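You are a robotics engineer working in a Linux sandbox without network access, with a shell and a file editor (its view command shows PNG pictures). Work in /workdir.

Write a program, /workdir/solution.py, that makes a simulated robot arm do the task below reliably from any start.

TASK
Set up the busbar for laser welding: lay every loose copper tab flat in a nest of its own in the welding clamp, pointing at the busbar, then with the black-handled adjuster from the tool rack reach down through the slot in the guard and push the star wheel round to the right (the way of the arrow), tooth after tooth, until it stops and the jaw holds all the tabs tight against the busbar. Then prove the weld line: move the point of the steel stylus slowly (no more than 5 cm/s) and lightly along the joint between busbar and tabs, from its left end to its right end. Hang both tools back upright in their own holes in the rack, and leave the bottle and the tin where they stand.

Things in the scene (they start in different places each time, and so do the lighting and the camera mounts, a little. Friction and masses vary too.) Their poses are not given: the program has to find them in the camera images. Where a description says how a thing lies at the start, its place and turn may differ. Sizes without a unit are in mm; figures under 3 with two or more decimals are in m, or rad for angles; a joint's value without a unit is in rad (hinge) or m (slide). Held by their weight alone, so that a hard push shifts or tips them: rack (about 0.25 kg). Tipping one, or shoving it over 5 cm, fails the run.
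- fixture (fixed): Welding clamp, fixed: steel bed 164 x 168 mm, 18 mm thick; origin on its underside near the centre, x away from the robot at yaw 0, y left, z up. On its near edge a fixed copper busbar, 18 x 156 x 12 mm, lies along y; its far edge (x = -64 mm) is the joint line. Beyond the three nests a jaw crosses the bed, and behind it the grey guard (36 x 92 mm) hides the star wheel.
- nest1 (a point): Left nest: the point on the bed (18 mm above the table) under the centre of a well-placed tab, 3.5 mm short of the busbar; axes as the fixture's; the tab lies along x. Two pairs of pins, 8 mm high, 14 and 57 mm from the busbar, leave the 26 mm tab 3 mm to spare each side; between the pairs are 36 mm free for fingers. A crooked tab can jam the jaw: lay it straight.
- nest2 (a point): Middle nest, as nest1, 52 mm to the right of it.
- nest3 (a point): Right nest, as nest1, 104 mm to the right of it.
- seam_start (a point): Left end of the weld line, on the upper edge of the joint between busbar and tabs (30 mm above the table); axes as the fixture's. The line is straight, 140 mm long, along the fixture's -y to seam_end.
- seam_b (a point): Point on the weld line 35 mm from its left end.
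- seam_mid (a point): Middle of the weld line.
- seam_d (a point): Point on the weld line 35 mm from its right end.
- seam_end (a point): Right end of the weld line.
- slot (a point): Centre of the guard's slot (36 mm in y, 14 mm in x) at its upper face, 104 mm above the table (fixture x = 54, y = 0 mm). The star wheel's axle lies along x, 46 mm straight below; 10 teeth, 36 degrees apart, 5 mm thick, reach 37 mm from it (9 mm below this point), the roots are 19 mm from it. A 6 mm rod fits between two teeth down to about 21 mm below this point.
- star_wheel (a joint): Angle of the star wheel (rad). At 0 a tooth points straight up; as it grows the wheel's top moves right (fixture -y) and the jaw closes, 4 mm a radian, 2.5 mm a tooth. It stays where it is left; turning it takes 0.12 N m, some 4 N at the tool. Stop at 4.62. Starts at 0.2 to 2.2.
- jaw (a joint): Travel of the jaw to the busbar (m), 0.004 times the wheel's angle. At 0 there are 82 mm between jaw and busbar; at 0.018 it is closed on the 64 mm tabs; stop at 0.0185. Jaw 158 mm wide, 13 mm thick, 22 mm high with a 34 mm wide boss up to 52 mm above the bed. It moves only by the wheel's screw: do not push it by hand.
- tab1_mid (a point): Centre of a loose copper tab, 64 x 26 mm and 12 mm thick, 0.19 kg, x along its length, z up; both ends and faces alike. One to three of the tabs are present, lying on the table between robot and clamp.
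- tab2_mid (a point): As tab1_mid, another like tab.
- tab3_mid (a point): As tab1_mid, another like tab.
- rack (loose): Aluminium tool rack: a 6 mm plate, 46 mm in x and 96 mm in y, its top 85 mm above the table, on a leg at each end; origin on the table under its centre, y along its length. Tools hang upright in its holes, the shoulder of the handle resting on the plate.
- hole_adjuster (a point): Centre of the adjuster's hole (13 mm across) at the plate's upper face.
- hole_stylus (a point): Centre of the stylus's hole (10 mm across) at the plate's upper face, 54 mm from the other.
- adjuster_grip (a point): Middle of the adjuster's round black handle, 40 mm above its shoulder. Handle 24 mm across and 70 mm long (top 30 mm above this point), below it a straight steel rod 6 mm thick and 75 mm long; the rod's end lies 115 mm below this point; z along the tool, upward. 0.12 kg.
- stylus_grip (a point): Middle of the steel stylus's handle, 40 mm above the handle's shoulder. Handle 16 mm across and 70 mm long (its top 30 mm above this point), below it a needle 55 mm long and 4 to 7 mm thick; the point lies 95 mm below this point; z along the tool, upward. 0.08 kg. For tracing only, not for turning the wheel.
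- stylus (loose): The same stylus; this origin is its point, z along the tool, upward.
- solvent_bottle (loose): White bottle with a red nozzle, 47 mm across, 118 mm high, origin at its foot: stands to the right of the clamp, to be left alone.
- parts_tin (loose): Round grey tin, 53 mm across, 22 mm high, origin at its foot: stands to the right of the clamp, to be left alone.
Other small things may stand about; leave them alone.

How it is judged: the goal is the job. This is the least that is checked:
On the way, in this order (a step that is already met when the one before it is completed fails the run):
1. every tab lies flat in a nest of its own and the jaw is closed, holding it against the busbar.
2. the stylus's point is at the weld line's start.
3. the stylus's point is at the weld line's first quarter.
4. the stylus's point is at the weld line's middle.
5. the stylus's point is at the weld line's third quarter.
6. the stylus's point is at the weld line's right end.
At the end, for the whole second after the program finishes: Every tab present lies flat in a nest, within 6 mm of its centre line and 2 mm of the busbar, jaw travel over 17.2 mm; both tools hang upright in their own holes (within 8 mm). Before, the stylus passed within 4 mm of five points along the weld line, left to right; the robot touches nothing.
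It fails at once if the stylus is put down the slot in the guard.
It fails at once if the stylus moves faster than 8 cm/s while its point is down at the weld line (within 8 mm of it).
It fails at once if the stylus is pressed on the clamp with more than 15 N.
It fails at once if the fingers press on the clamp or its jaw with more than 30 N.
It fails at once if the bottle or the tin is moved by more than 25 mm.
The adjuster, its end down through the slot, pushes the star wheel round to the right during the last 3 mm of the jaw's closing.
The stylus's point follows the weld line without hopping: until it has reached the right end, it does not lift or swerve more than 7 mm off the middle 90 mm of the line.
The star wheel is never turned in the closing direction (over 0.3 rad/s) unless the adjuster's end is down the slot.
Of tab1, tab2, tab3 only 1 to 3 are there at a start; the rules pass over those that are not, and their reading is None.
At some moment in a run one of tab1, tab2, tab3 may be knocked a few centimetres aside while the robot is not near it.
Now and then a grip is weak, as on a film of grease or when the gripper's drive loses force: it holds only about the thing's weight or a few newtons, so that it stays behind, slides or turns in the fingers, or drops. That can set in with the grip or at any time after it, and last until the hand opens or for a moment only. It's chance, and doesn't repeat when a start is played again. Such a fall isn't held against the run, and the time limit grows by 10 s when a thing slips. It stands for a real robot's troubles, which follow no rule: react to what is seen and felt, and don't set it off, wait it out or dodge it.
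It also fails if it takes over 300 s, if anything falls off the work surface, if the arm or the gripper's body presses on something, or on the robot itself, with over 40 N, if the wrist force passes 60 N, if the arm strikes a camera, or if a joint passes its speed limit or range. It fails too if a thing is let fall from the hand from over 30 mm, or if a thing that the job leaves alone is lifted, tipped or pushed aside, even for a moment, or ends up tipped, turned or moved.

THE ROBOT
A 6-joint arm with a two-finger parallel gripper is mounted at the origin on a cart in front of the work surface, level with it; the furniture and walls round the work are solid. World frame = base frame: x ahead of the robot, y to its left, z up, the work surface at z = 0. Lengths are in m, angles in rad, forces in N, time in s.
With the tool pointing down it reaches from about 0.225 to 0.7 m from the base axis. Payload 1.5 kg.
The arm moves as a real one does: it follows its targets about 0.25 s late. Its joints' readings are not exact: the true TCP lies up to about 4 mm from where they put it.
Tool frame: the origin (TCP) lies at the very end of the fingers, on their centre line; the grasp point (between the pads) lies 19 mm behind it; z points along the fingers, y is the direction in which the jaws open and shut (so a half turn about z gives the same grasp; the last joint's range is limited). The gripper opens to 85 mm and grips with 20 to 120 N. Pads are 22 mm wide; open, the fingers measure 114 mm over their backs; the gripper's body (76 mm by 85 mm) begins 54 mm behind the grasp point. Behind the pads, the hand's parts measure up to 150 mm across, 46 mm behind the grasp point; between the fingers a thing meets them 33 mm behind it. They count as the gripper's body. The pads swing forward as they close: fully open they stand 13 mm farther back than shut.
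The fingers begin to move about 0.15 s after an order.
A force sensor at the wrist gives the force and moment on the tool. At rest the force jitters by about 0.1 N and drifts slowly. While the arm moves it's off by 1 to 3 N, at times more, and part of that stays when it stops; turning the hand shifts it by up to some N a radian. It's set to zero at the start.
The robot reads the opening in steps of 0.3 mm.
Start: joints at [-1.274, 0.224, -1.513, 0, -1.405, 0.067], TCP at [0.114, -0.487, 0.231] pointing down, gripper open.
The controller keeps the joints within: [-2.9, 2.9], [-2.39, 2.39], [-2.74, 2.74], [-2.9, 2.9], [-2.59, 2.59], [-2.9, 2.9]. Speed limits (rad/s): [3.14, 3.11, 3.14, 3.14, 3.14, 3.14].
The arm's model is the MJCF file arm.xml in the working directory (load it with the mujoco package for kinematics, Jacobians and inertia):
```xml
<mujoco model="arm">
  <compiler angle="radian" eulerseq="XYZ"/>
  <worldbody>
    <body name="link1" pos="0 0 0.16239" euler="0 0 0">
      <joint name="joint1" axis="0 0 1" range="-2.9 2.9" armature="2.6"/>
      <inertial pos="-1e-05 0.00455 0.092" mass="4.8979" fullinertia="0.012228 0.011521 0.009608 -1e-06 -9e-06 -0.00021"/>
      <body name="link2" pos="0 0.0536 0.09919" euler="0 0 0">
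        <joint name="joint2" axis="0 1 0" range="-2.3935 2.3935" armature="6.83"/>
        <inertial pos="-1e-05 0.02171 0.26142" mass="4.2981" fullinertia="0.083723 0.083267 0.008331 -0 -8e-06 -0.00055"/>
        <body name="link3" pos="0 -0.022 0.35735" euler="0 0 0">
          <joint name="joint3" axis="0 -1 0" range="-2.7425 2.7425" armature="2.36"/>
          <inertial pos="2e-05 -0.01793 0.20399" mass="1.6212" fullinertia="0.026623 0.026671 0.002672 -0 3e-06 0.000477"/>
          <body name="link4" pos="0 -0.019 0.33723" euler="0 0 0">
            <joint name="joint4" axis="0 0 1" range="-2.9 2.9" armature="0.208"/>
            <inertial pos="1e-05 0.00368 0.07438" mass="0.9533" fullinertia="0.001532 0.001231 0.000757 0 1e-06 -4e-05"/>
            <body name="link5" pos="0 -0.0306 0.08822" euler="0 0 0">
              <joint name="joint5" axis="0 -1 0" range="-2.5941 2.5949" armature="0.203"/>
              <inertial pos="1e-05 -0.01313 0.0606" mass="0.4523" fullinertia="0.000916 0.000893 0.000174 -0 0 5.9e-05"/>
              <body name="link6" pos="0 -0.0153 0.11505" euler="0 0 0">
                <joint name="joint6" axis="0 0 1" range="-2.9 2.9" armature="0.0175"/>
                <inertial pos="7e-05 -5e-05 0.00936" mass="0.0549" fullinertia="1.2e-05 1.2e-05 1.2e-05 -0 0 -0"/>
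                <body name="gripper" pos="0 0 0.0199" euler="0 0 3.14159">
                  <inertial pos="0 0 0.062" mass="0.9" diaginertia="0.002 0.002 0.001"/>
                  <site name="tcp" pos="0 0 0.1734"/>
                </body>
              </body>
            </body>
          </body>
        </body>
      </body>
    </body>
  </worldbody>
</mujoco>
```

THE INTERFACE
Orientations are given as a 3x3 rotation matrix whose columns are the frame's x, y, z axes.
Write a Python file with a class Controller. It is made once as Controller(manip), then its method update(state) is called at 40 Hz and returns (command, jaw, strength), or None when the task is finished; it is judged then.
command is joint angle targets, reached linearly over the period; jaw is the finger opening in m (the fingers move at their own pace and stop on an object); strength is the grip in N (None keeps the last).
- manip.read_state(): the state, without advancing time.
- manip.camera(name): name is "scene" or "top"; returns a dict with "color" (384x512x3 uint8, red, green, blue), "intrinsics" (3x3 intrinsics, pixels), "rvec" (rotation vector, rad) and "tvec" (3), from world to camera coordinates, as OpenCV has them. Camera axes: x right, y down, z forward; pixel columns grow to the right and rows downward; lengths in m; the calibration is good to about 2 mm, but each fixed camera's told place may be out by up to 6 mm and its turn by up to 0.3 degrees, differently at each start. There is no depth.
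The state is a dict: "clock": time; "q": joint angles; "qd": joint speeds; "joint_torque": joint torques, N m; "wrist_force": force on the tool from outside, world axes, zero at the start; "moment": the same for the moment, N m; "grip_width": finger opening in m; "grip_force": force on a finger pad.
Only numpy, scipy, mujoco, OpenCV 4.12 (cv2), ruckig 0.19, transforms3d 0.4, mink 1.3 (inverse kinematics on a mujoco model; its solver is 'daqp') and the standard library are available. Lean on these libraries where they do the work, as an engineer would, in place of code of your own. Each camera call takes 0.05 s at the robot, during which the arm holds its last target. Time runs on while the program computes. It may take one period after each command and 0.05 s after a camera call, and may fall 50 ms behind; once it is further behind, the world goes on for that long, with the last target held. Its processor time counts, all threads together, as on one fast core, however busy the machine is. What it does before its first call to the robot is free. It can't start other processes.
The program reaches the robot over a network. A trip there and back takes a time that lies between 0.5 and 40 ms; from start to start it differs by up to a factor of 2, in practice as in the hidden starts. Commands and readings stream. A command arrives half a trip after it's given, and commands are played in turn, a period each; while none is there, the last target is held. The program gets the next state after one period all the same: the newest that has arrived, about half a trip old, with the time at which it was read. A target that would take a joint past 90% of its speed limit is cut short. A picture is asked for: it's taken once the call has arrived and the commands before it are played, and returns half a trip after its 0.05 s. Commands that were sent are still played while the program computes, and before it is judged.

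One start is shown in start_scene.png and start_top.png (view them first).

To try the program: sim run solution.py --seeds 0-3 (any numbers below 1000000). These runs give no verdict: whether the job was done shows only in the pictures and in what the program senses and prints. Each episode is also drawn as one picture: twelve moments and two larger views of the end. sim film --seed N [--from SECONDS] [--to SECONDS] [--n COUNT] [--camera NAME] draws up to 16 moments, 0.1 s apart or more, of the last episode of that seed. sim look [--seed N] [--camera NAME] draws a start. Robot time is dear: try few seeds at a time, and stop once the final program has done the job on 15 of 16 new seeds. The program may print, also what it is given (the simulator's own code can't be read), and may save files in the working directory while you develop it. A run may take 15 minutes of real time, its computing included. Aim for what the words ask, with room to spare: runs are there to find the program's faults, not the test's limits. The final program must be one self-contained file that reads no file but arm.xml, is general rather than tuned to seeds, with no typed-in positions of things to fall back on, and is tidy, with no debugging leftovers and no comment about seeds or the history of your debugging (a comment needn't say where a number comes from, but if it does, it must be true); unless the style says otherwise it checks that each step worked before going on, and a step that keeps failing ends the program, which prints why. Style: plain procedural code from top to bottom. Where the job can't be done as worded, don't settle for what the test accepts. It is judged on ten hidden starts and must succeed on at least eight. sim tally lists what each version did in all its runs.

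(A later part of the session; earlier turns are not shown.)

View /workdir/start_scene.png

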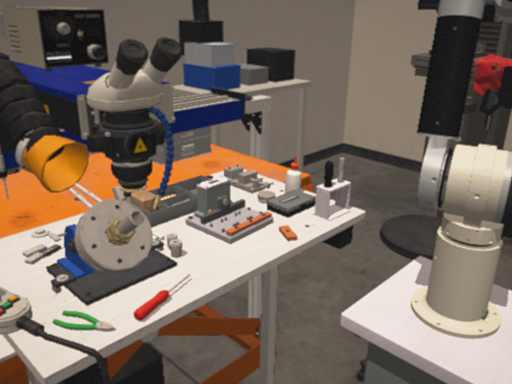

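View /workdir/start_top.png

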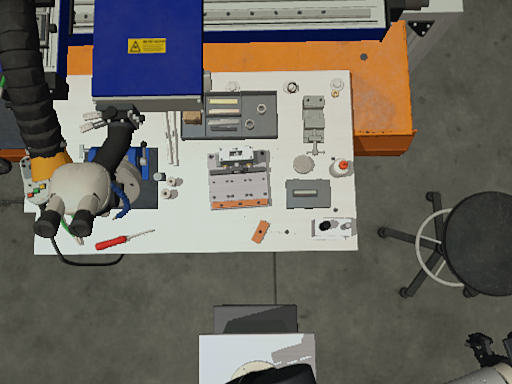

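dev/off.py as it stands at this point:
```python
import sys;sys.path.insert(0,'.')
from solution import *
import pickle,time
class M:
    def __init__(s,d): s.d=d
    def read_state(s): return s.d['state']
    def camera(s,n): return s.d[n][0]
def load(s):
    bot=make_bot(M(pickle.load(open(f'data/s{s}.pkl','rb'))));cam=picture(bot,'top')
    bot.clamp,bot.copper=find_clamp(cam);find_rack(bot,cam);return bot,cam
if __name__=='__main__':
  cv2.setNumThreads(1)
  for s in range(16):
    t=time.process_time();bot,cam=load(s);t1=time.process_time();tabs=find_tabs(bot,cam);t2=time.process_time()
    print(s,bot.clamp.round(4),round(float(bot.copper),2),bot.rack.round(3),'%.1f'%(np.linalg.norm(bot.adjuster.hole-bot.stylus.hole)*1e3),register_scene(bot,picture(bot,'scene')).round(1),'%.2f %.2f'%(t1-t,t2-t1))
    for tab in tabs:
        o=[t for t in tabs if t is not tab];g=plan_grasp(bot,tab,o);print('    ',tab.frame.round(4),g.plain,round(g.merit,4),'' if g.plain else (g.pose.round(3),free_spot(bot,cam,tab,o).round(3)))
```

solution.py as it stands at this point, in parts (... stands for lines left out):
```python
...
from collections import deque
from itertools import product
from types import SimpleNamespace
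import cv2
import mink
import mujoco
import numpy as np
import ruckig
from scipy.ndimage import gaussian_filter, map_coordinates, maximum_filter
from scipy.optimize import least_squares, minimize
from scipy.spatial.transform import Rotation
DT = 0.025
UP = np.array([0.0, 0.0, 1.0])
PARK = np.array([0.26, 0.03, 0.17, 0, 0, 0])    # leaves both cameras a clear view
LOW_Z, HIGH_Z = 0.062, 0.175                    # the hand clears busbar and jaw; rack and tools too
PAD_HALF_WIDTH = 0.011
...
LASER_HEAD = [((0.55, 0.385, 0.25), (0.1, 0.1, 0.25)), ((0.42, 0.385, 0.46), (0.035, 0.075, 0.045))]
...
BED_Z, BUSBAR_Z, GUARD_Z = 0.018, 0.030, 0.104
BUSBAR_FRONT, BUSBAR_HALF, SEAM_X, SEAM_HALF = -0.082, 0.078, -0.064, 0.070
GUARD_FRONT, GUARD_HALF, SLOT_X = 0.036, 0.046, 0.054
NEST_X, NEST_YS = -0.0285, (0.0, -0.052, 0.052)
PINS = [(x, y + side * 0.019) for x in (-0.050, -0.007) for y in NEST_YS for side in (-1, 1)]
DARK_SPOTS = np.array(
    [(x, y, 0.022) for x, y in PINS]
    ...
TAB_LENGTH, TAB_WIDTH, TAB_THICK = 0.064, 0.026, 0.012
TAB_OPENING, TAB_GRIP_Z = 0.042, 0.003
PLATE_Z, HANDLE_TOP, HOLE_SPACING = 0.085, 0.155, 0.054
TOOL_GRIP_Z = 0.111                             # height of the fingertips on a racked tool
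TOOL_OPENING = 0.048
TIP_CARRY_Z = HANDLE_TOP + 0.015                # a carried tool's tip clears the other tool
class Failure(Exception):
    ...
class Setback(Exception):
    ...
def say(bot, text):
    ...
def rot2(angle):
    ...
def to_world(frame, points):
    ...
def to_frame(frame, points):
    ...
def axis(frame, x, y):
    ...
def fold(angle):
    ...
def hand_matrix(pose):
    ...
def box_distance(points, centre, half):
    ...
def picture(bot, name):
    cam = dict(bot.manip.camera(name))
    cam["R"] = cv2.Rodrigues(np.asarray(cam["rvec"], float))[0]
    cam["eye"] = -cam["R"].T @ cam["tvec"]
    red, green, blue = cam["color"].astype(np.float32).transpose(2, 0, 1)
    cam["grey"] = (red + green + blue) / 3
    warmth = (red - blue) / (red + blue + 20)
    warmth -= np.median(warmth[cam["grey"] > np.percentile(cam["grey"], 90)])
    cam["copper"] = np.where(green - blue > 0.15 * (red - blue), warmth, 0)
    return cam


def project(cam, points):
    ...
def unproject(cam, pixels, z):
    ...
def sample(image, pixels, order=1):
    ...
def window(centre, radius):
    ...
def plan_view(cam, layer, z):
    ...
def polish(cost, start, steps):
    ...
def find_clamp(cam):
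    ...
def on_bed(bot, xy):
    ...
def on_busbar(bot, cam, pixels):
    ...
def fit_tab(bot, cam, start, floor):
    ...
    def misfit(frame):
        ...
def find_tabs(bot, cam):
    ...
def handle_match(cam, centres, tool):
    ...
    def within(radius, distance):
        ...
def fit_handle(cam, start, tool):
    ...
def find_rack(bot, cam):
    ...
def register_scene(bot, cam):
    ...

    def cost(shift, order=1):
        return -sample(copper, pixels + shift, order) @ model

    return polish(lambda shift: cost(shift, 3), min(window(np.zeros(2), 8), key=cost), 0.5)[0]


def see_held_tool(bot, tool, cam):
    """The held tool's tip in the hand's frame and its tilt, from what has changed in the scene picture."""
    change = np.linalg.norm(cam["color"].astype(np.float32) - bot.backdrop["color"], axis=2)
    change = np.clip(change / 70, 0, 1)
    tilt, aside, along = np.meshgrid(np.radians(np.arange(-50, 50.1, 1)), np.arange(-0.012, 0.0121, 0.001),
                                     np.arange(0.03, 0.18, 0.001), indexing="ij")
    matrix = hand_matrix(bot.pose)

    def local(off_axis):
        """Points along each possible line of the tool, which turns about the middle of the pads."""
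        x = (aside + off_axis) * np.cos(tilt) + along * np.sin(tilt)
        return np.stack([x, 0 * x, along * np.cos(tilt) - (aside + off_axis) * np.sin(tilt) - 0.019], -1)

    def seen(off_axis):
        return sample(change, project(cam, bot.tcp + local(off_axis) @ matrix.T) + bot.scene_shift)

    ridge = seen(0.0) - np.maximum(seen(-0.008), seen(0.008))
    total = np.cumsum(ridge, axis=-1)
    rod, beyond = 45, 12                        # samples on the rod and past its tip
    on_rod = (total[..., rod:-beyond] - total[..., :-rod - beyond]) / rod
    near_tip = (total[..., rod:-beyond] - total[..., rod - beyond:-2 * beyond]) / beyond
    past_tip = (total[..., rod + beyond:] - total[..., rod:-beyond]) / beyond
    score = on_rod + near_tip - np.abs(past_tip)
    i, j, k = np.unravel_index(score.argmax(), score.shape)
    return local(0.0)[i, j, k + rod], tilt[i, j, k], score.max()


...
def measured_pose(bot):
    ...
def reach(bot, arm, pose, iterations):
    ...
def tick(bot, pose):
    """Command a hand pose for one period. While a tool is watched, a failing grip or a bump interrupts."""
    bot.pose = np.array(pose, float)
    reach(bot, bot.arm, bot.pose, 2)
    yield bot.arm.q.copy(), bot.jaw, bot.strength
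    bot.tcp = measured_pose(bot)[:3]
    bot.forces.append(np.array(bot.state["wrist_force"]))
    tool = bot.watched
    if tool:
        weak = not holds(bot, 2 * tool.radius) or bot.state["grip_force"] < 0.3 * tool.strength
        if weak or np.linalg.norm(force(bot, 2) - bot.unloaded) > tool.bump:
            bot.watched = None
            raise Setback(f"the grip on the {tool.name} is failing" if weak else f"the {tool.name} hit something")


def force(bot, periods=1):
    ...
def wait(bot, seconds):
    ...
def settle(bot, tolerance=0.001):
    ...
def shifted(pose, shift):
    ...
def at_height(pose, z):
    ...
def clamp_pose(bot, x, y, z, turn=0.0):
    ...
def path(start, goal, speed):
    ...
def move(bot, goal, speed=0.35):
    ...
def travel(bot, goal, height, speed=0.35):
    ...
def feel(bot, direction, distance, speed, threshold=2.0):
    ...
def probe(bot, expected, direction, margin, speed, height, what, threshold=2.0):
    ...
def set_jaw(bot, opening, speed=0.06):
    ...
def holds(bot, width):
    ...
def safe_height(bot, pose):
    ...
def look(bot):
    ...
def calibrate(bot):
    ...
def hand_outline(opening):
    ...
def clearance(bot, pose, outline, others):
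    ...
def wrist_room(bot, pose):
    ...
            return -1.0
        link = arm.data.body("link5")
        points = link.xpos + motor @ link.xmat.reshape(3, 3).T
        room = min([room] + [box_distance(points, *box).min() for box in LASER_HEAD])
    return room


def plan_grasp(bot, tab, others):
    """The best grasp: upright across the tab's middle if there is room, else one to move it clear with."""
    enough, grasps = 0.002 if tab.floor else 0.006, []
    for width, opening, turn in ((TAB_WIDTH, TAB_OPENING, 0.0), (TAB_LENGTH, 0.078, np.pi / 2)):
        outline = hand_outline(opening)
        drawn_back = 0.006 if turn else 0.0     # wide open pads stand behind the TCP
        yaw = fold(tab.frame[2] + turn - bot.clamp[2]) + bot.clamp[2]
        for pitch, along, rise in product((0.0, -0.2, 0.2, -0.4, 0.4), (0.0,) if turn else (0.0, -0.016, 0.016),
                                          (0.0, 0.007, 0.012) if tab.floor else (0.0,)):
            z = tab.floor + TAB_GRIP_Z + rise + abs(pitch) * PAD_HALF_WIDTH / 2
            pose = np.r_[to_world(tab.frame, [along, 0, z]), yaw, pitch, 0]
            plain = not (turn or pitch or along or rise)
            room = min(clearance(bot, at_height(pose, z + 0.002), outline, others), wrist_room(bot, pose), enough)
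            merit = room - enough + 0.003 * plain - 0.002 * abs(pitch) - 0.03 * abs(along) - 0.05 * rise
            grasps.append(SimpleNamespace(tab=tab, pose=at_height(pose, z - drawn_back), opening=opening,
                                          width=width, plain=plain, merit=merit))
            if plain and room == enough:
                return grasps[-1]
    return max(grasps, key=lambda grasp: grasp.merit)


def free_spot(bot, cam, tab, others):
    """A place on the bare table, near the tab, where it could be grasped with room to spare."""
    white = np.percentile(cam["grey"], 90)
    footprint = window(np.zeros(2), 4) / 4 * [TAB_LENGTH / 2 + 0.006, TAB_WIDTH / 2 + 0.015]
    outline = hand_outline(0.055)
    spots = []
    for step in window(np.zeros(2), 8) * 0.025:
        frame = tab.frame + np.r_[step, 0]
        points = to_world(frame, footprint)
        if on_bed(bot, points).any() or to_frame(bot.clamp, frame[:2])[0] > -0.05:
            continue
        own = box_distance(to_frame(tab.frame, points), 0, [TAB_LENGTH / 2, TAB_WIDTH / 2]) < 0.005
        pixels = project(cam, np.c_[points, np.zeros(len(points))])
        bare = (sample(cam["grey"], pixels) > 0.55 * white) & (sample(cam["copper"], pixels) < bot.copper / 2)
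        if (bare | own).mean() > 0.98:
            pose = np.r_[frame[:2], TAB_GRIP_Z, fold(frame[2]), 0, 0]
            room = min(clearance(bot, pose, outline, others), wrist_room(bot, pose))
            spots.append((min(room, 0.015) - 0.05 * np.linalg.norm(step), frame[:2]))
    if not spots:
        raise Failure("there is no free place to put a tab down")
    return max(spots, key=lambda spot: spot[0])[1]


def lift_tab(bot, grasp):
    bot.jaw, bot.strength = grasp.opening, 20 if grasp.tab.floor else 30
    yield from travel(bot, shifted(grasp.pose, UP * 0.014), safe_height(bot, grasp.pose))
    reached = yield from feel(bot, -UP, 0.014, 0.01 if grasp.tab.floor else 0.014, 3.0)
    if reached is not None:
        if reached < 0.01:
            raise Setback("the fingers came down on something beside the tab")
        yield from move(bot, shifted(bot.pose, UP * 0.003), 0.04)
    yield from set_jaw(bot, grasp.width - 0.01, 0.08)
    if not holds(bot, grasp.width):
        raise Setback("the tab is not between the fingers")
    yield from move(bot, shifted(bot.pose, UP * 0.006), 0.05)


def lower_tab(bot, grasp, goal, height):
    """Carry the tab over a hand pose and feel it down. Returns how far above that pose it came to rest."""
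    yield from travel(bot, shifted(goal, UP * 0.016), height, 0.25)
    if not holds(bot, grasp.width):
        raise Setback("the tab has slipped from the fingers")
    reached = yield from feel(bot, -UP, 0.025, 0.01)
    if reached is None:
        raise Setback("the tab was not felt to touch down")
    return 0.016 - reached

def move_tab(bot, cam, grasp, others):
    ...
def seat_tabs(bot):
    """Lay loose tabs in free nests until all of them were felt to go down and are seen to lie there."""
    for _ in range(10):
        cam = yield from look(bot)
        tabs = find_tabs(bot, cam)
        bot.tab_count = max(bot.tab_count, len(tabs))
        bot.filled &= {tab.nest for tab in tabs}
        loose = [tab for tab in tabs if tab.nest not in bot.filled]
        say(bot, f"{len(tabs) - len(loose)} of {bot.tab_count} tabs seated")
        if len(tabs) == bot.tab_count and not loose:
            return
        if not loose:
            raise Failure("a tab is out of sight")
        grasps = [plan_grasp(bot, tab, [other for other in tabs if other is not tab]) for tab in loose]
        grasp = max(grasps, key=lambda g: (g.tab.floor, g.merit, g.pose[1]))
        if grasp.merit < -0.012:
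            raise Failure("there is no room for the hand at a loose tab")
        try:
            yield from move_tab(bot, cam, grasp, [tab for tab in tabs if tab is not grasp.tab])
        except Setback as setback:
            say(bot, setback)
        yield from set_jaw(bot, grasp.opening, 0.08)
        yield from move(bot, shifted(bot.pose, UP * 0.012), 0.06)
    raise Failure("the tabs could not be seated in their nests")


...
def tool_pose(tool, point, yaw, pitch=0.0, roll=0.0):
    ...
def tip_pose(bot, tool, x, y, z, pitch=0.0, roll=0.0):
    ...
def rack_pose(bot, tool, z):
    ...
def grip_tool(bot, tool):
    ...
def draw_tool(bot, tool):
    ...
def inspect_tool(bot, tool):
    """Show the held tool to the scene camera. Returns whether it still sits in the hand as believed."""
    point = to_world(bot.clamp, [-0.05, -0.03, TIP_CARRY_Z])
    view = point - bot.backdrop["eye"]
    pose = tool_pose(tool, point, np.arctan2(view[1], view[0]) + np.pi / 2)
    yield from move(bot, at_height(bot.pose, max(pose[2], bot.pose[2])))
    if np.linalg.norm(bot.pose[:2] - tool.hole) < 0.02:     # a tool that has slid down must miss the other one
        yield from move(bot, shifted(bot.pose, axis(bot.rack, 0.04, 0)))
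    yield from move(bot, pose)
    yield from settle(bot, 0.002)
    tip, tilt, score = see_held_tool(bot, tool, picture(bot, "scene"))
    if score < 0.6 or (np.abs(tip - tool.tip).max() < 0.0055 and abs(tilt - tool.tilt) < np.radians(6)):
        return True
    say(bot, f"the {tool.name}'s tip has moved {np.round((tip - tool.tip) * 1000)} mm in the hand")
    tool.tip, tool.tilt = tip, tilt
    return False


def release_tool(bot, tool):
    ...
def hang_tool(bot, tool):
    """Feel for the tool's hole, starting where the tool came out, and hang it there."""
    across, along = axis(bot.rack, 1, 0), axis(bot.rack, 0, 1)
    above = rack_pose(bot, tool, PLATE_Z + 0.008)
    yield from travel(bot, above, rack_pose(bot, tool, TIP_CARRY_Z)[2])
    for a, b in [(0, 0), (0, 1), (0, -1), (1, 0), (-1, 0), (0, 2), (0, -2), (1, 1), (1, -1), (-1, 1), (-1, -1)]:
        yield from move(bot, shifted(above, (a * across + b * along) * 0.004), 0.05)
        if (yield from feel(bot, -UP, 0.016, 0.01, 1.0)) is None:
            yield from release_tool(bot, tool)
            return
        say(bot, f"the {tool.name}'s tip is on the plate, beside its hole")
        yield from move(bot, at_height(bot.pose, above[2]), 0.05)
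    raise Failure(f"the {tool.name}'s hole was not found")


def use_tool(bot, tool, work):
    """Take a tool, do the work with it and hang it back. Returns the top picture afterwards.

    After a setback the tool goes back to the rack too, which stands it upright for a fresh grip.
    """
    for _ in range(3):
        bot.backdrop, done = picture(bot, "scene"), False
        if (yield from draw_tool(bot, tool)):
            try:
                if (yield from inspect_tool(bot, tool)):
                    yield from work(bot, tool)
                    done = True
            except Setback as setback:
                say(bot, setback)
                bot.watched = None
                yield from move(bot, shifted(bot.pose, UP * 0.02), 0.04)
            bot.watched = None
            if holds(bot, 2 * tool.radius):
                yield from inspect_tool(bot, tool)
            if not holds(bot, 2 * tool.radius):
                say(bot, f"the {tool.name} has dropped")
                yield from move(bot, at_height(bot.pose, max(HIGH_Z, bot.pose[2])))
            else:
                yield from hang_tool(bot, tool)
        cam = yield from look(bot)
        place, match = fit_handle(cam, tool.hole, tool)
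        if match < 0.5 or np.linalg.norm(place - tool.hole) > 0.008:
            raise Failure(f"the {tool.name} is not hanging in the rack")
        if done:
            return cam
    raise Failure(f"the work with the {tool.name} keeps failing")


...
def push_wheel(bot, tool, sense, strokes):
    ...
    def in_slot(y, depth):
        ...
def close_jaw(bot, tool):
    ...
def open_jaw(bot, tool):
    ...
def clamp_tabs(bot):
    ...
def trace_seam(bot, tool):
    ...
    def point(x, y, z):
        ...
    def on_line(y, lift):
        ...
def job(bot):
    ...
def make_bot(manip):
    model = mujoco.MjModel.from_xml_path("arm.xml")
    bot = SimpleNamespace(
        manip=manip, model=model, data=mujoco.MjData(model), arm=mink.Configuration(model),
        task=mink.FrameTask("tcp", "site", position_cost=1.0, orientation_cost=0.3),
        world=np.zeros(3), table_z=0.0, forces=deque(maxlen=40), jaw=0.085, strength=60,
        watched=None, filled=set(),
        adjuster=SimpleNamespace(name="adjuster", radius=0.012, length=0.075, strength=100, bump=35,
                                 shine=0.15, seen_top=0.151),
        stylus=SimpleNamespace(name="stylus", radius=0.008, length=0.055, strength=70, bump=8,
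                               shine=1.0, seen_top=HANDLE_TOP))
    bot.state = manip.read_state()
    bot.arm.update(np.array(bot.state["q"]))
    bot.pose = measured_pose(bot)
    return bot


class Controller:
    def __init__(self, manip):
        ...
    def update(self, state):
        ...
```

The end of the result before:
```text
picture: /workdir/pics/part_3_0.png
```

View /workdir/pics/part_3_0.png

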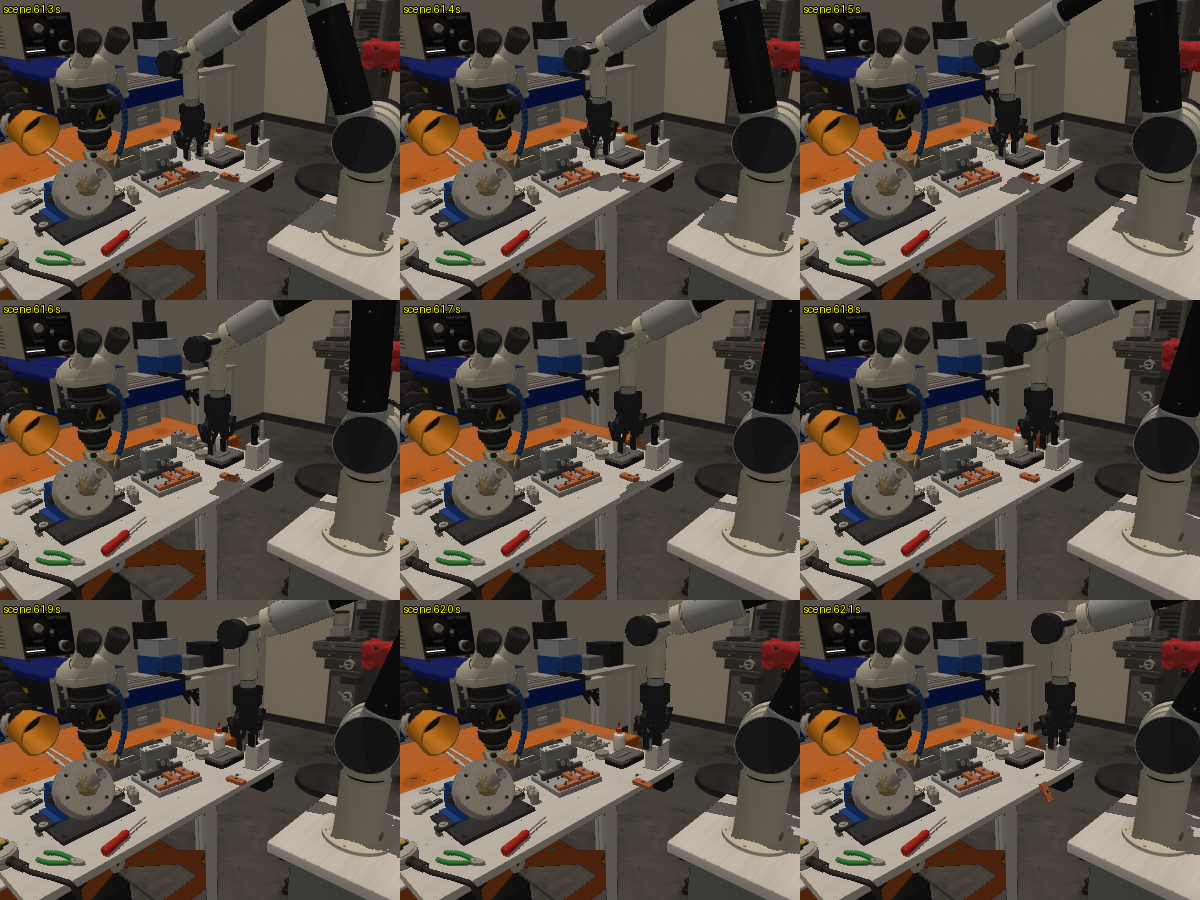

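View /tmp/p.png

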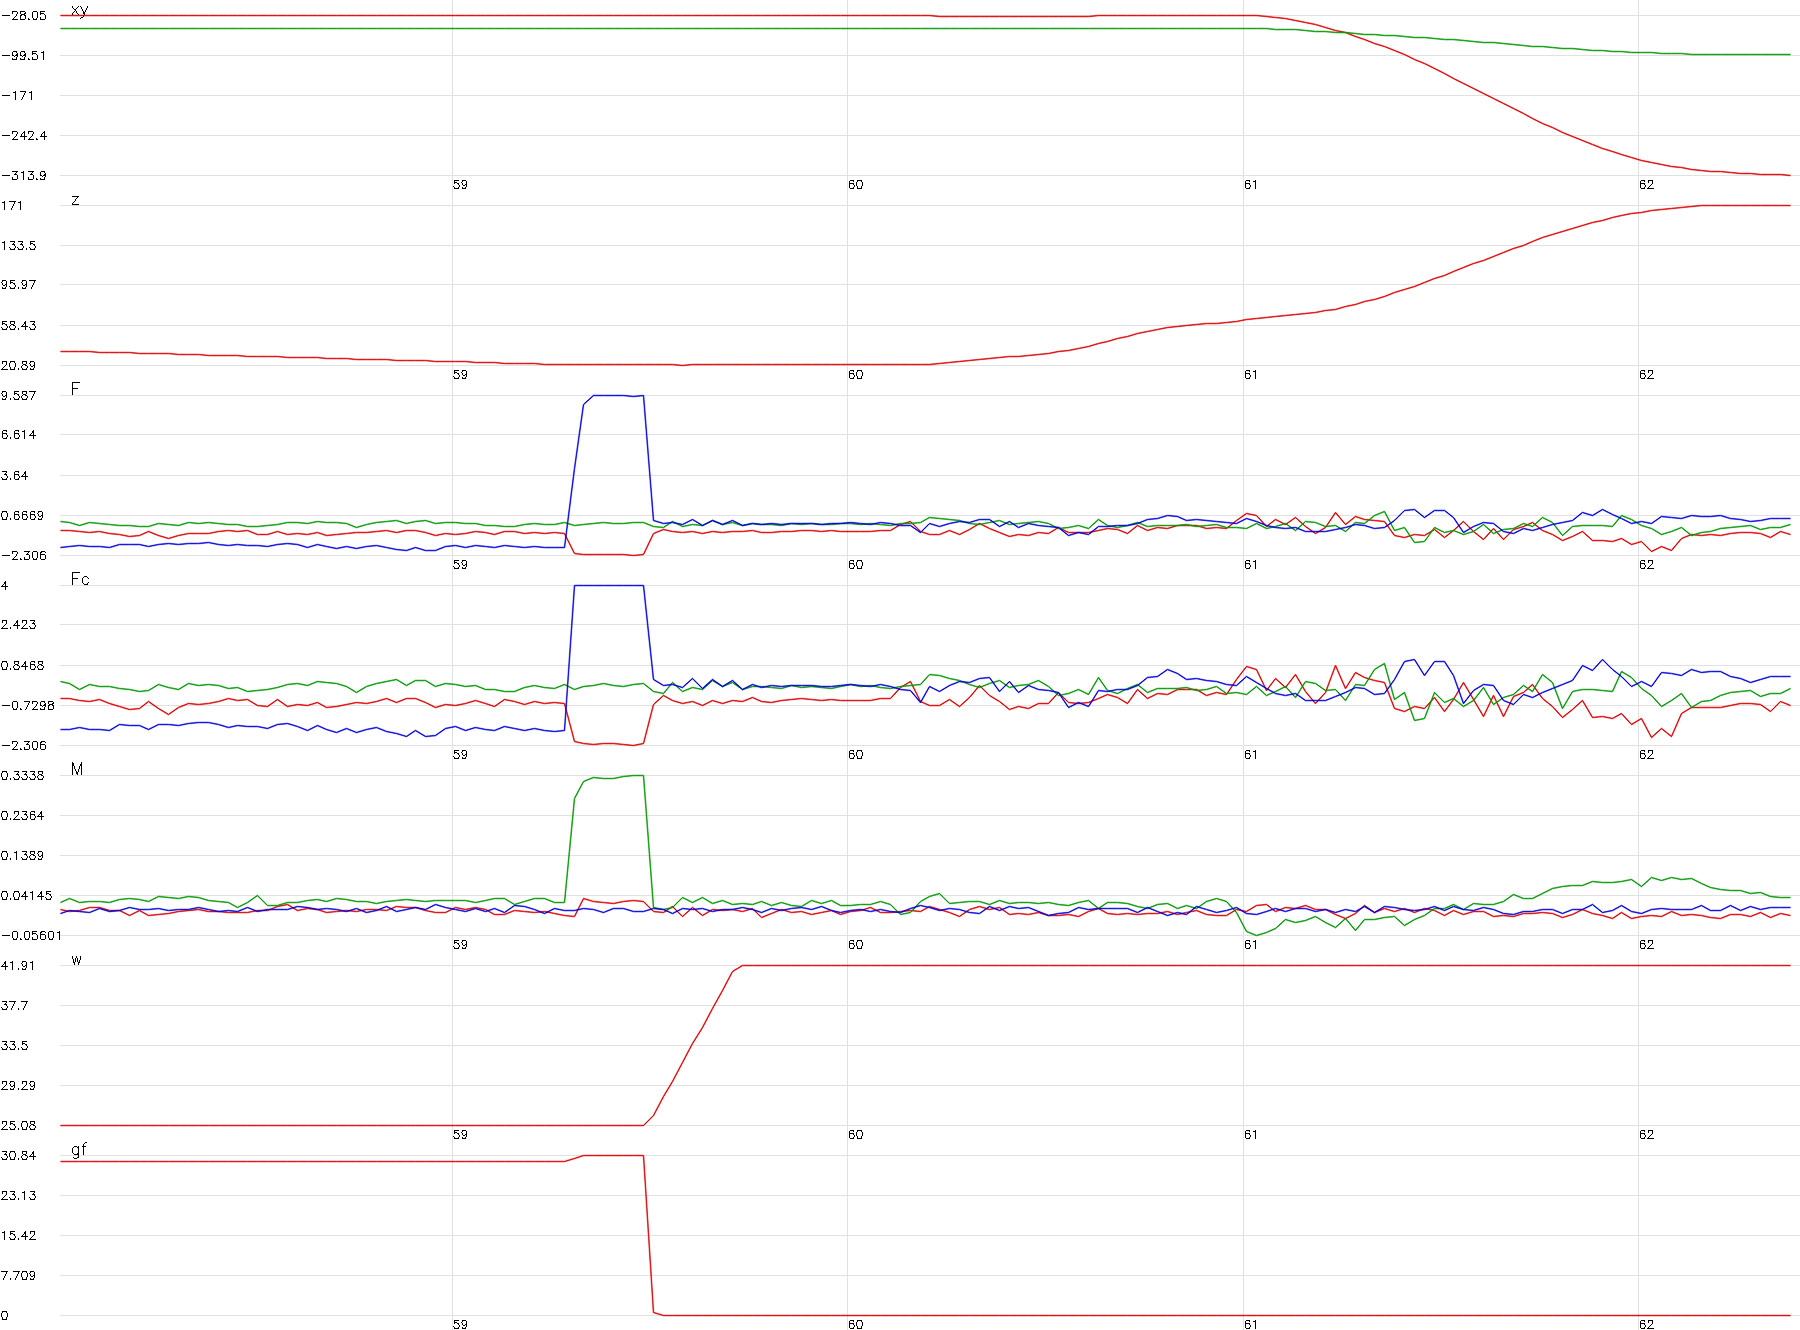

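```bash
cd /workdir; cat > dev/insp.py <<'E'
import sys;sys.path.insert(0,'dev')
from off import *
import glob,solution
ims=[]
for f in sys.argv[1:]:
    L,P,I=pickle.load(open(f,'rb'))
    if 'shift' not in I: continue
    bot=SimpleNamespace(scene_shift=I['shift'])
    for t,n,pose,tcp,c in P[2:]:
        if n!='scene': continue
        bot.manip=SimpleNamespace(camera=lambda n:c);cam=picture(bot,n)
        if pose[0]<.3: bot.backdrop=cam;continue
        w=L[np.argmin(abs(L[:,0]-t)),13];nom=.101 if w>.019 else .081
        bot.pose=np.r_[pose,0][:6];bot.tcp=tcp
        t0=time.process_time();tip,tilt,sc=see_held_tool(bot,None,cam);t0=time.process_time()-t0
        print(f,round(t),nom,((tip-[0,0,nom])*1e3).round(1),round(np.degrees(tilt)),round(sc,2),round(t0,2))
        u=project(cam,tcp+hand_matrix(bot.pose)@tip)+bot.scene_shift;x,y=u.astype(int)
        d=np.clip(np.linalg.norm(cam['color'].astype(float)-bot.backdrop['color'],axis=2)*2,0,255).astype(np.uint8)
        im=np.hstack([cam['color'][y-50:y+20,x-12:x+13,::-1],np.dstack([d[y-50:y+20,x-12:x+13]]*3)]);im=cv2.resize(im,None,fx=5,fy=5,interpolation=cv2.INTER_CUBIC)
        cv2.line(im,(150,int((u[1]-y+50.5)*5)),(170,int((u[1]-y+50.5)*5)),(0,0,255),1);ims.append(im)
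while len(ims)%8: ims.append(ims[0]*0)
cv2.imwrite('/tmp/a.png',np.vstack([np.hstack(ims[i:i+8]) for i in range(0,min(len(ims),32),8)]))
E
python dev/insp.py data/r*.pkl
```

View /tmp/a.png

```text
data/r553_243.pkl 73 0.101 [1.1 0.  2. ] 1 1.2 1.59
data/r553_243.pkl 94 0.101 [1.5 0.  1.4] -4 1.46 0.5
data/r553_243.pkl 139 0.101 [1.9 0.  2.1] -1 1.16 0.37
data/r553_243.pkl 160 0.081 [1.5 0.  0. ] 2 0.89 0.74
data/r553_243.pkl 184 0.081 [ 1.7  0.  -0. ] 1 0.84 0.41
data/r559_292.pkl 45 0.101 [0. 0. 2.] 0 1.56 1.05
data/r559_292.pkl 87 0.101 [-0.1 -0.   1. ] -1 1.43 0.4
data/r559_292.pkl 107 0.081 [ 0.  0. 11.] 0 1.37 0.4
data/r559_292.pkl 134 0.081 [-0.8 -0.  10.1] -3 1.33 0.73
data/r791_807.pkl 75 0.101 [-2.1 -0.   3. ] -1 1.49 0.34
data/r791_807.pkl 117 0.101 [-2.1 -0.   2. ] -1 1.52 0.6
data/r791_807.pkl 138 0.081 [-1.3 -0.  -3. ] 1 1.34 0.38
data/r791_807.pkl 165 0.081 [ 0.  0. -3.] 0 1.32 0.45
data/r808_849.pkl 88 0.101 [-1. -0.  1.] 0 1.66 0.55
data/r808_849.pkl 138 0.101 [-1.9 -0.   1.1] 1 1.68 0.83
data/r808_849.pkl 160 0.081 [-0.3 -0.  -5. ] 1 1.57 0.39
data/r808_849.pkl 184 0.081 [0.7 0.  0. ] 1 1.52 0.52
data/r877_266.pkl 45 0.101 [-2.2 -0.   1. ] -2 1.5 0.42
data/r877_266.pkl 90 0.101 [-0.8 -0.   1.1] 2 1.52 0.4
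data/r877_266.pkl 112 0.081 [-2.5 -0.  -1. ] -2 1.17 0.5
data/r877_266.pkl 139 0.081 [-0.5 -0.   1.1] 2 1.31 0.57
```

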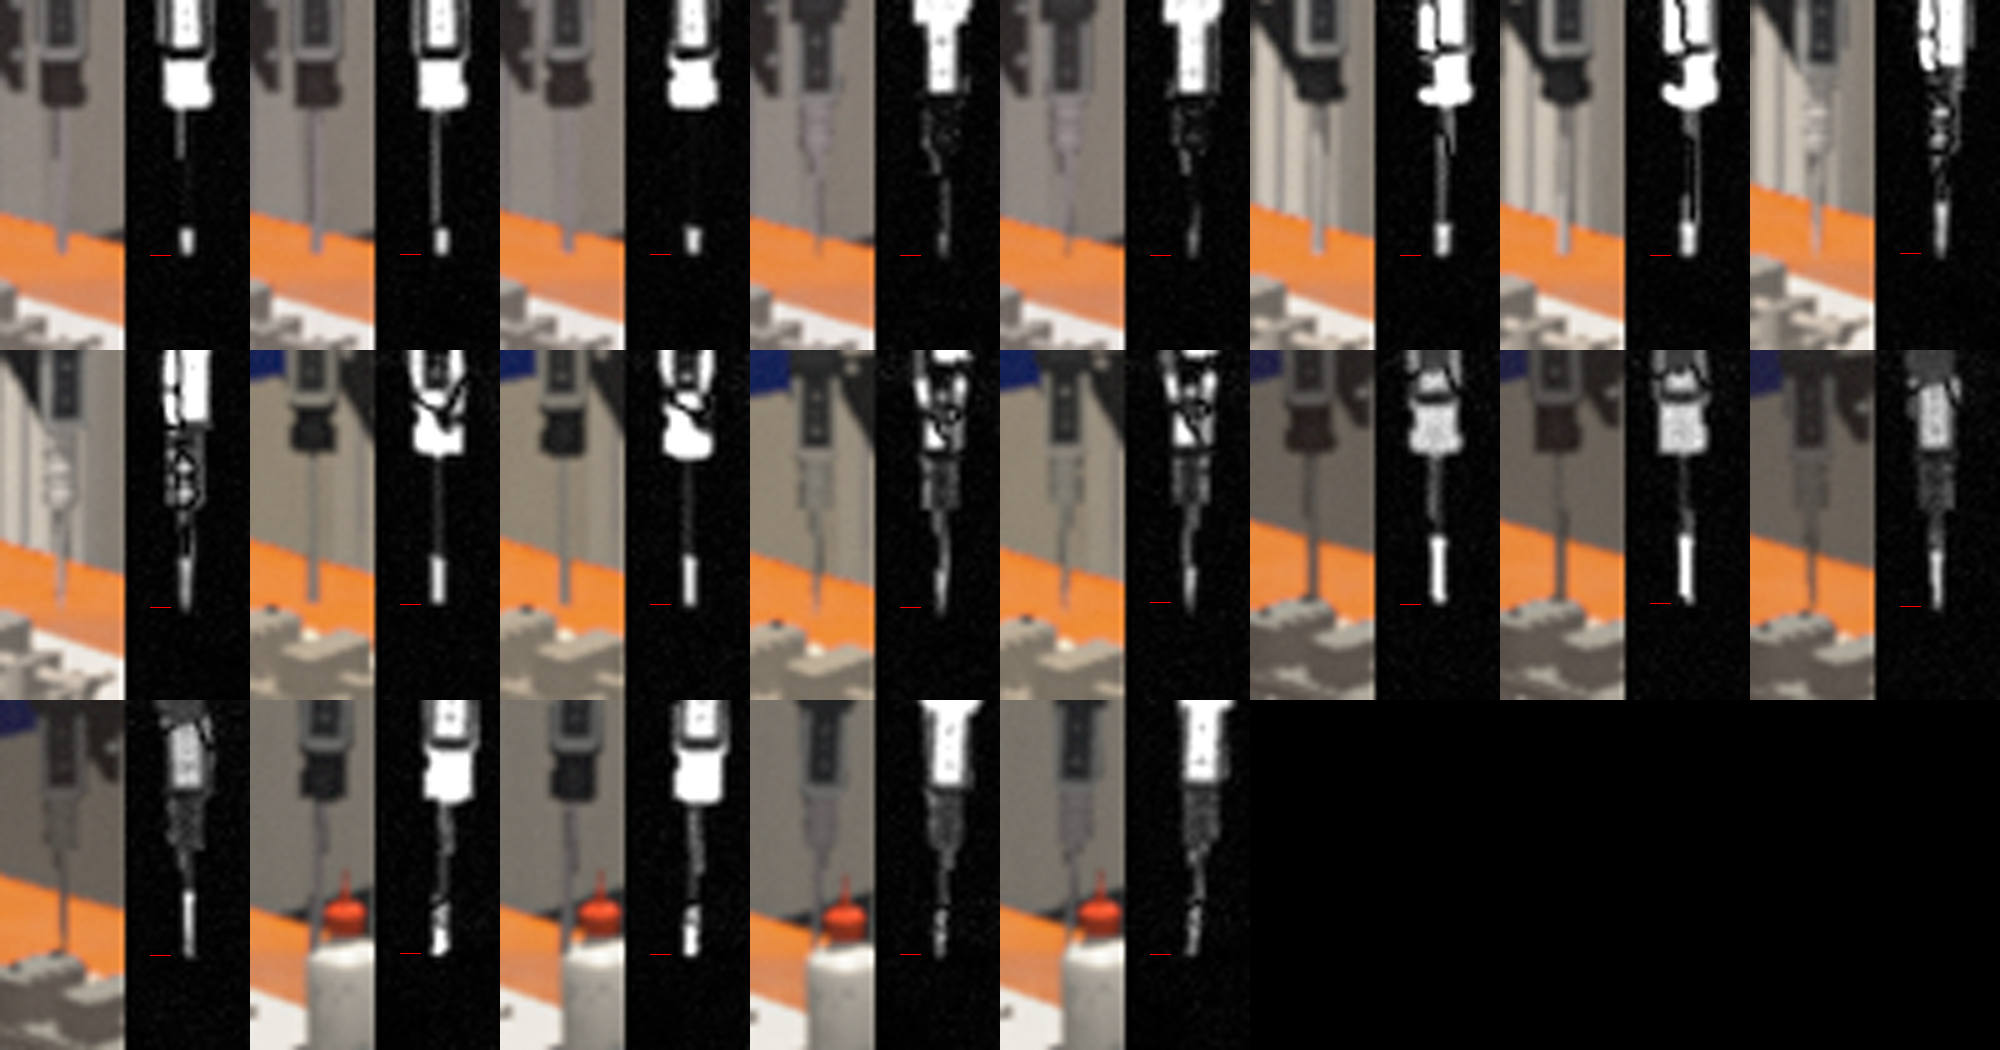

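```bash
cd /workdir; cp solution.py dev/v3.py; cat > dev/ed.py <<'E'
s=open('solution.py').read()
def rep(a,b):
    global s
    assert s.count(a)==1,(s.count(a),a)
    s=s.replace(a,b)
def repfn(name,new):
    global s
    i=s.index('def '+name+'(');j=s.index('\n\n\n',i);s=s[:i]+new.strip('\n')+s[j:]
def save(): open('solution.py','w').write(s)
E
python - <<'E'
exec(open('dev/ed.py').read())
rep('def see_held_tool(','''def find_showplace(bot, cam):
    """A point over the bench where a grey rod stands out against a colourful background."""
    colour = np.clip(np.ptp(cam["color"], axis=2) / 80, 0, 1)
    points = np.array(list(product(np.arange(0.44, 0.6, 0.01), np.arange(-0.05, 0.131, 0.01),
                                   np.arange(0.155, 0.2, 0.005))))
    around = np.array(list(product((-0.02, 0, 0.02), (0,), np.arange(-0.035, 0.036, 0.005))))
    return points[sample(colour, project(cam, points[:, None] + around) + bot.scene_shift).mean(1).argmax()]


def see_held_tool(''')
rep("""    point = to_world(bot.clamp, [-0.05, -0.03, TIP_CARRY_Z])
""","""    point = find_showplace(bot, bot.backdrop)
""")
rep('''    yield from move(bot, at_height(bot.pose, max(pose[2], bot.pose[2])))
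''','''    yield from move(bot, at_height(bot.pose, rack_pose(bot, tool, TIP_CARRY_Z)[2]))
''')
rep('''        if weak or np.linalg.norm(force(bot, 2) - bot.unloaded) > tool.bump:
            bot.watched = None
''','''        if weak or np.linalg.norm(force(bot, 2) - bot.unloaded) > tool.bump:
            bot.watched, bot.strength = None, 120 if weak else bot.strength
''')
rep('< 0.3 * tool.strength','< 0.7 * tool.strength')
rep('''def plan_grasp(bot, tab, others):''','''def clutter(bot, cam, pose, opening):
    """The share of the ground under the open fingers that looks like neither bare table nor copper."""
    under = [(x, side * (opening / 2 + y), 0.015) for x in np.linspace(-0.016, 0.016, 9)
             for y in np.linspace(0.002, 0.022, 6) for side in (-1, 1)]
    pixels = project(cam, to_world(np.r_[pose[:2], pose[3]], under))
    return np.mean((sample(cam["grey"], pixels) < 0.75 * cam["white"]) & (sample(cam["copper"], pixels) < 0.1))


def plan_grasp(bot, cam, tab, others):''')
rep('''    warmth -= np.median(warmth[cam["grey"] > np.percentile(cam["grey"], 90)])
''','''    cam["white"] = np.percentile(cam["grey"], 90)
    warmth -= np.median(warmth[cam["grey"] >= cam["white"]])
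''')
rep('''    white = np.percentile(cam["grey"], 90)
    footprint''','''    footprint''')
rep("0.55 * white","0.55 * cam[\"white\"]")
rep('''            grasps.append(SimpleNamespace(tab=tab, pose=at_height(pose, z - drawn_back), opening=opening,
                                          width=width, plain=plain, merit=merit))
            if plain and room == enough:
''','''            cluttered = 0 if tab.floor else clutter(bot, cam, pose, opening)
            pose[2] -= drawn_back
            blocked = sum(np.abs(pose - earlier)[:4].max() < 0.01 for earlier in bot.blocked)
            merit -= 0.01 * blocked + (0 if plain else 0.02 * cluttered)
            grasps.append(SimpleNamespace(tab=tab, pose=pose, opening=opening, width=width, plain=plain,
                                          merit=merit, wary=cluttered > 0.2 or not plain))
            if plain and room == enough and not blocked:
''')
rep("plan_grasp(bot, tab, [other","plan_grasp(bot, cam, tab, [other")
rep("filled=set(),","filled=set(), blocked=[],")
repfn('lift_tab','''
def lift_tab(bot, grasp):
    bot.jaw, bot.strength = grasp.opening, 20 if grasp.tab.floor else 30
    approach = 0.04 if grasp.wary else 0.014
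    yield from travel(bot, shifted(grasp.pose, UP * approach), safe_height(bot, grasp.pose))
    reached = yield from feel(bot, -UP, approach, 0.01 if grasp.tab.floor else 0.014, 3.0)
    if reached is not None:
        if reached < approach - 0.004:
            bot.blocked.append(grasp.pose)
            raise Setback("the fingers came down on something beside the tab")
        yield from move(bot, shifted(bot.pose, UP * 0.003), 0.04)
    yield from set_jaw(bot, grasp.width - 0.01, 0.08)
    if not holds(bot, grasp.width):
        raise Setback("the tab is not between the fingers")
    yield from move(bot, shifted(bot.pose, UP * 0.012), 0.04)
    yield from wait(bot, 0.2)
    if not holds(bot, grasp.width) or bot.state["grip_force"] < 0.7 * bot.strength:
        raise Setback("the grip on the tab is failing")
''')
rep('''def use_tool(bot, tool, work):''','''def use_tool(bot, tool, work):''')
rep('''    yield from travel(bot, above, rack_pose(bot, tool, TIP_CARRY_Z)[2])
''','''    yield from travel(bot, above, rack_pose(bot, tool, TIP_CARRY_Z)[2], 0.25)
''')
rep("np.abs(tip - tool.tip).max() < 0.0055 and","np.all(np.abs(tip - tool.tip) < [0.005, 0.005, 0.007]) and")
rep("np.radians(6)):\n        return True","np.radians(8)):\n        return True")
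rep("np.radians(np.arange(-50, 50.1, 1)), np.arange(-0.012, 0.0121, 0.001)","np.radians(np.arange(-45, 45.1, 1.5)), np.arange(-0.009, 0.0091, 0.001)")
save()
E
sed -i 's/plan_grasp(bot,tab,o)/plan_grasp(bot,cam,tab,o)/' dev/off.py
cat > dev/t7.py <<'E'
import sys;sys.path.insert(0,'dev')
from off import *
ims=[]
for s in range(8):
    bot,cam=load(s);c=picture(bot,'scene');bot.scene_shift=register_scene(bot,c);p=find_showplace(bot,c);print(s,p,to_frame(bot.clamp,p).round(3))
    im=cv2.resize(c['color'][110:240,140:300,::-1],None,fx=3,fy=3);u=(project(c,p+np.array([[0,0,.04],[0,0,0],[0,0,-.04]]))+bot.scene_shift-[140,110])*3
    cv2.line(im,u[0].astype(int),u[2].astype(int),(0,255,0));cv2.circle(im,u[1].astype(int),3,(0,255,0));ims.append(im)
cv2.imwrite('/tmp/a.png',np.vstack([np.hstack(ims[:4]),np.hstack(ims[4:])]))
bot,cam=load(12);reach(bot,bot.arm,PARK,30)
for xy,yaw in [((.50,.236),.39),((.52,.21),0),((.5,.24),1.5),((.44,.3),.3),((.42,.29),1.4),((.47,.25),-.7),((.38,.28),0)]:
    tab=SimpleNamespace(frame=np.r_[xy,yaw],floor=0.,nest=None);g=plan_grasp(bot,cam,tab,[]);print(xy,yaw,g.pose.round(3),g.width,g.plain,round(g.merit,4),None if g.plain else free_spot(bot,cam,tab,[]))
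E
python dev/t7.py;python dev/off.py | grep -v "True 0.003" | grep "^  "
```

View /tmp/a.png

```text
0 [0.59  0.07  0.175] [ 0.007 -0.021  0.175]
1 [0.59 0.08 0.17] [ 0.011 -0.002  0.17 ]
2 [0.58  0.08  0.185] [0.019 0.053 0.185]
3 [0.59 0.07 0.18] [0.103 0.041 0.18 ]
4 [0.59 0.08 0.18] [0.006 0.028 0.18 ]
5 [0.59  0.08  0.175] [0.004 0.026 0.175]
6 [0.59  0.08  0.185] [0.033 0.057 0.185]
7 [0.59 0.07 0.17] [ 0.01  -0.014  0.17 ]
(0.5, 0.236) 0.39 [ 0.5    0.236  0.004  0.39  -0.2    0.   ] 0.026 False -0.0016 [0.45  0.186]
(0.52, 0.21) 0 [ 0.52   0.21  -0.002 -1.571  0.2    0.   ] 0.064 False -0.0004 [0.445 0.16 ]
(0.5, 0.24) 1.5 [ 0.499  0.224  0.005 -1.642  0.4    0.   ] 0.026 False -0.0013 [0.425 0.165]
(0.44, 0.3) 0.3 [ 0.44   0.3    0.004  0.3   -0.2    0.   ] 0.026 False -0.0004 [0.44  0.175]
(0.42, 0.29) 1.4 [0.42  0.29  0.003 1.4   0.    0.   ] 0.026 True 0.003 None
(0.47, 0.25) -0.7 [ 0.47   0.25   0.004 -0.7   -0.2    0.   ] 0.026 False -0.0006 [0.445 0.15 ]
(0.38, 0.28) 0 [0.38  0.28  0.003 0.    0.    0.   ] 0.026 True 0.003 None
     [ 0.4241 -0.1008  0.3248] False -0.0012 (array([ 0.424, -0.101,  0.005,  0.325,  0.4  ,  0.   ]), array([ 0.449, -0.076]))
     [0.5235 0.1678 0.1877] False -0.0004 (array([ 0.524,  0.168,  0.004,  0.188, -0.2  ,  0.   ]), array([0.449, 0.168]))
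     [ 0.4192 -0.0982 -0.1197] False -0.0008 (array([ 0.419, -0.098,  0.005, -0.12 , -0.4  ,  0.   ]), array([ 0.419, -0.073]))
```

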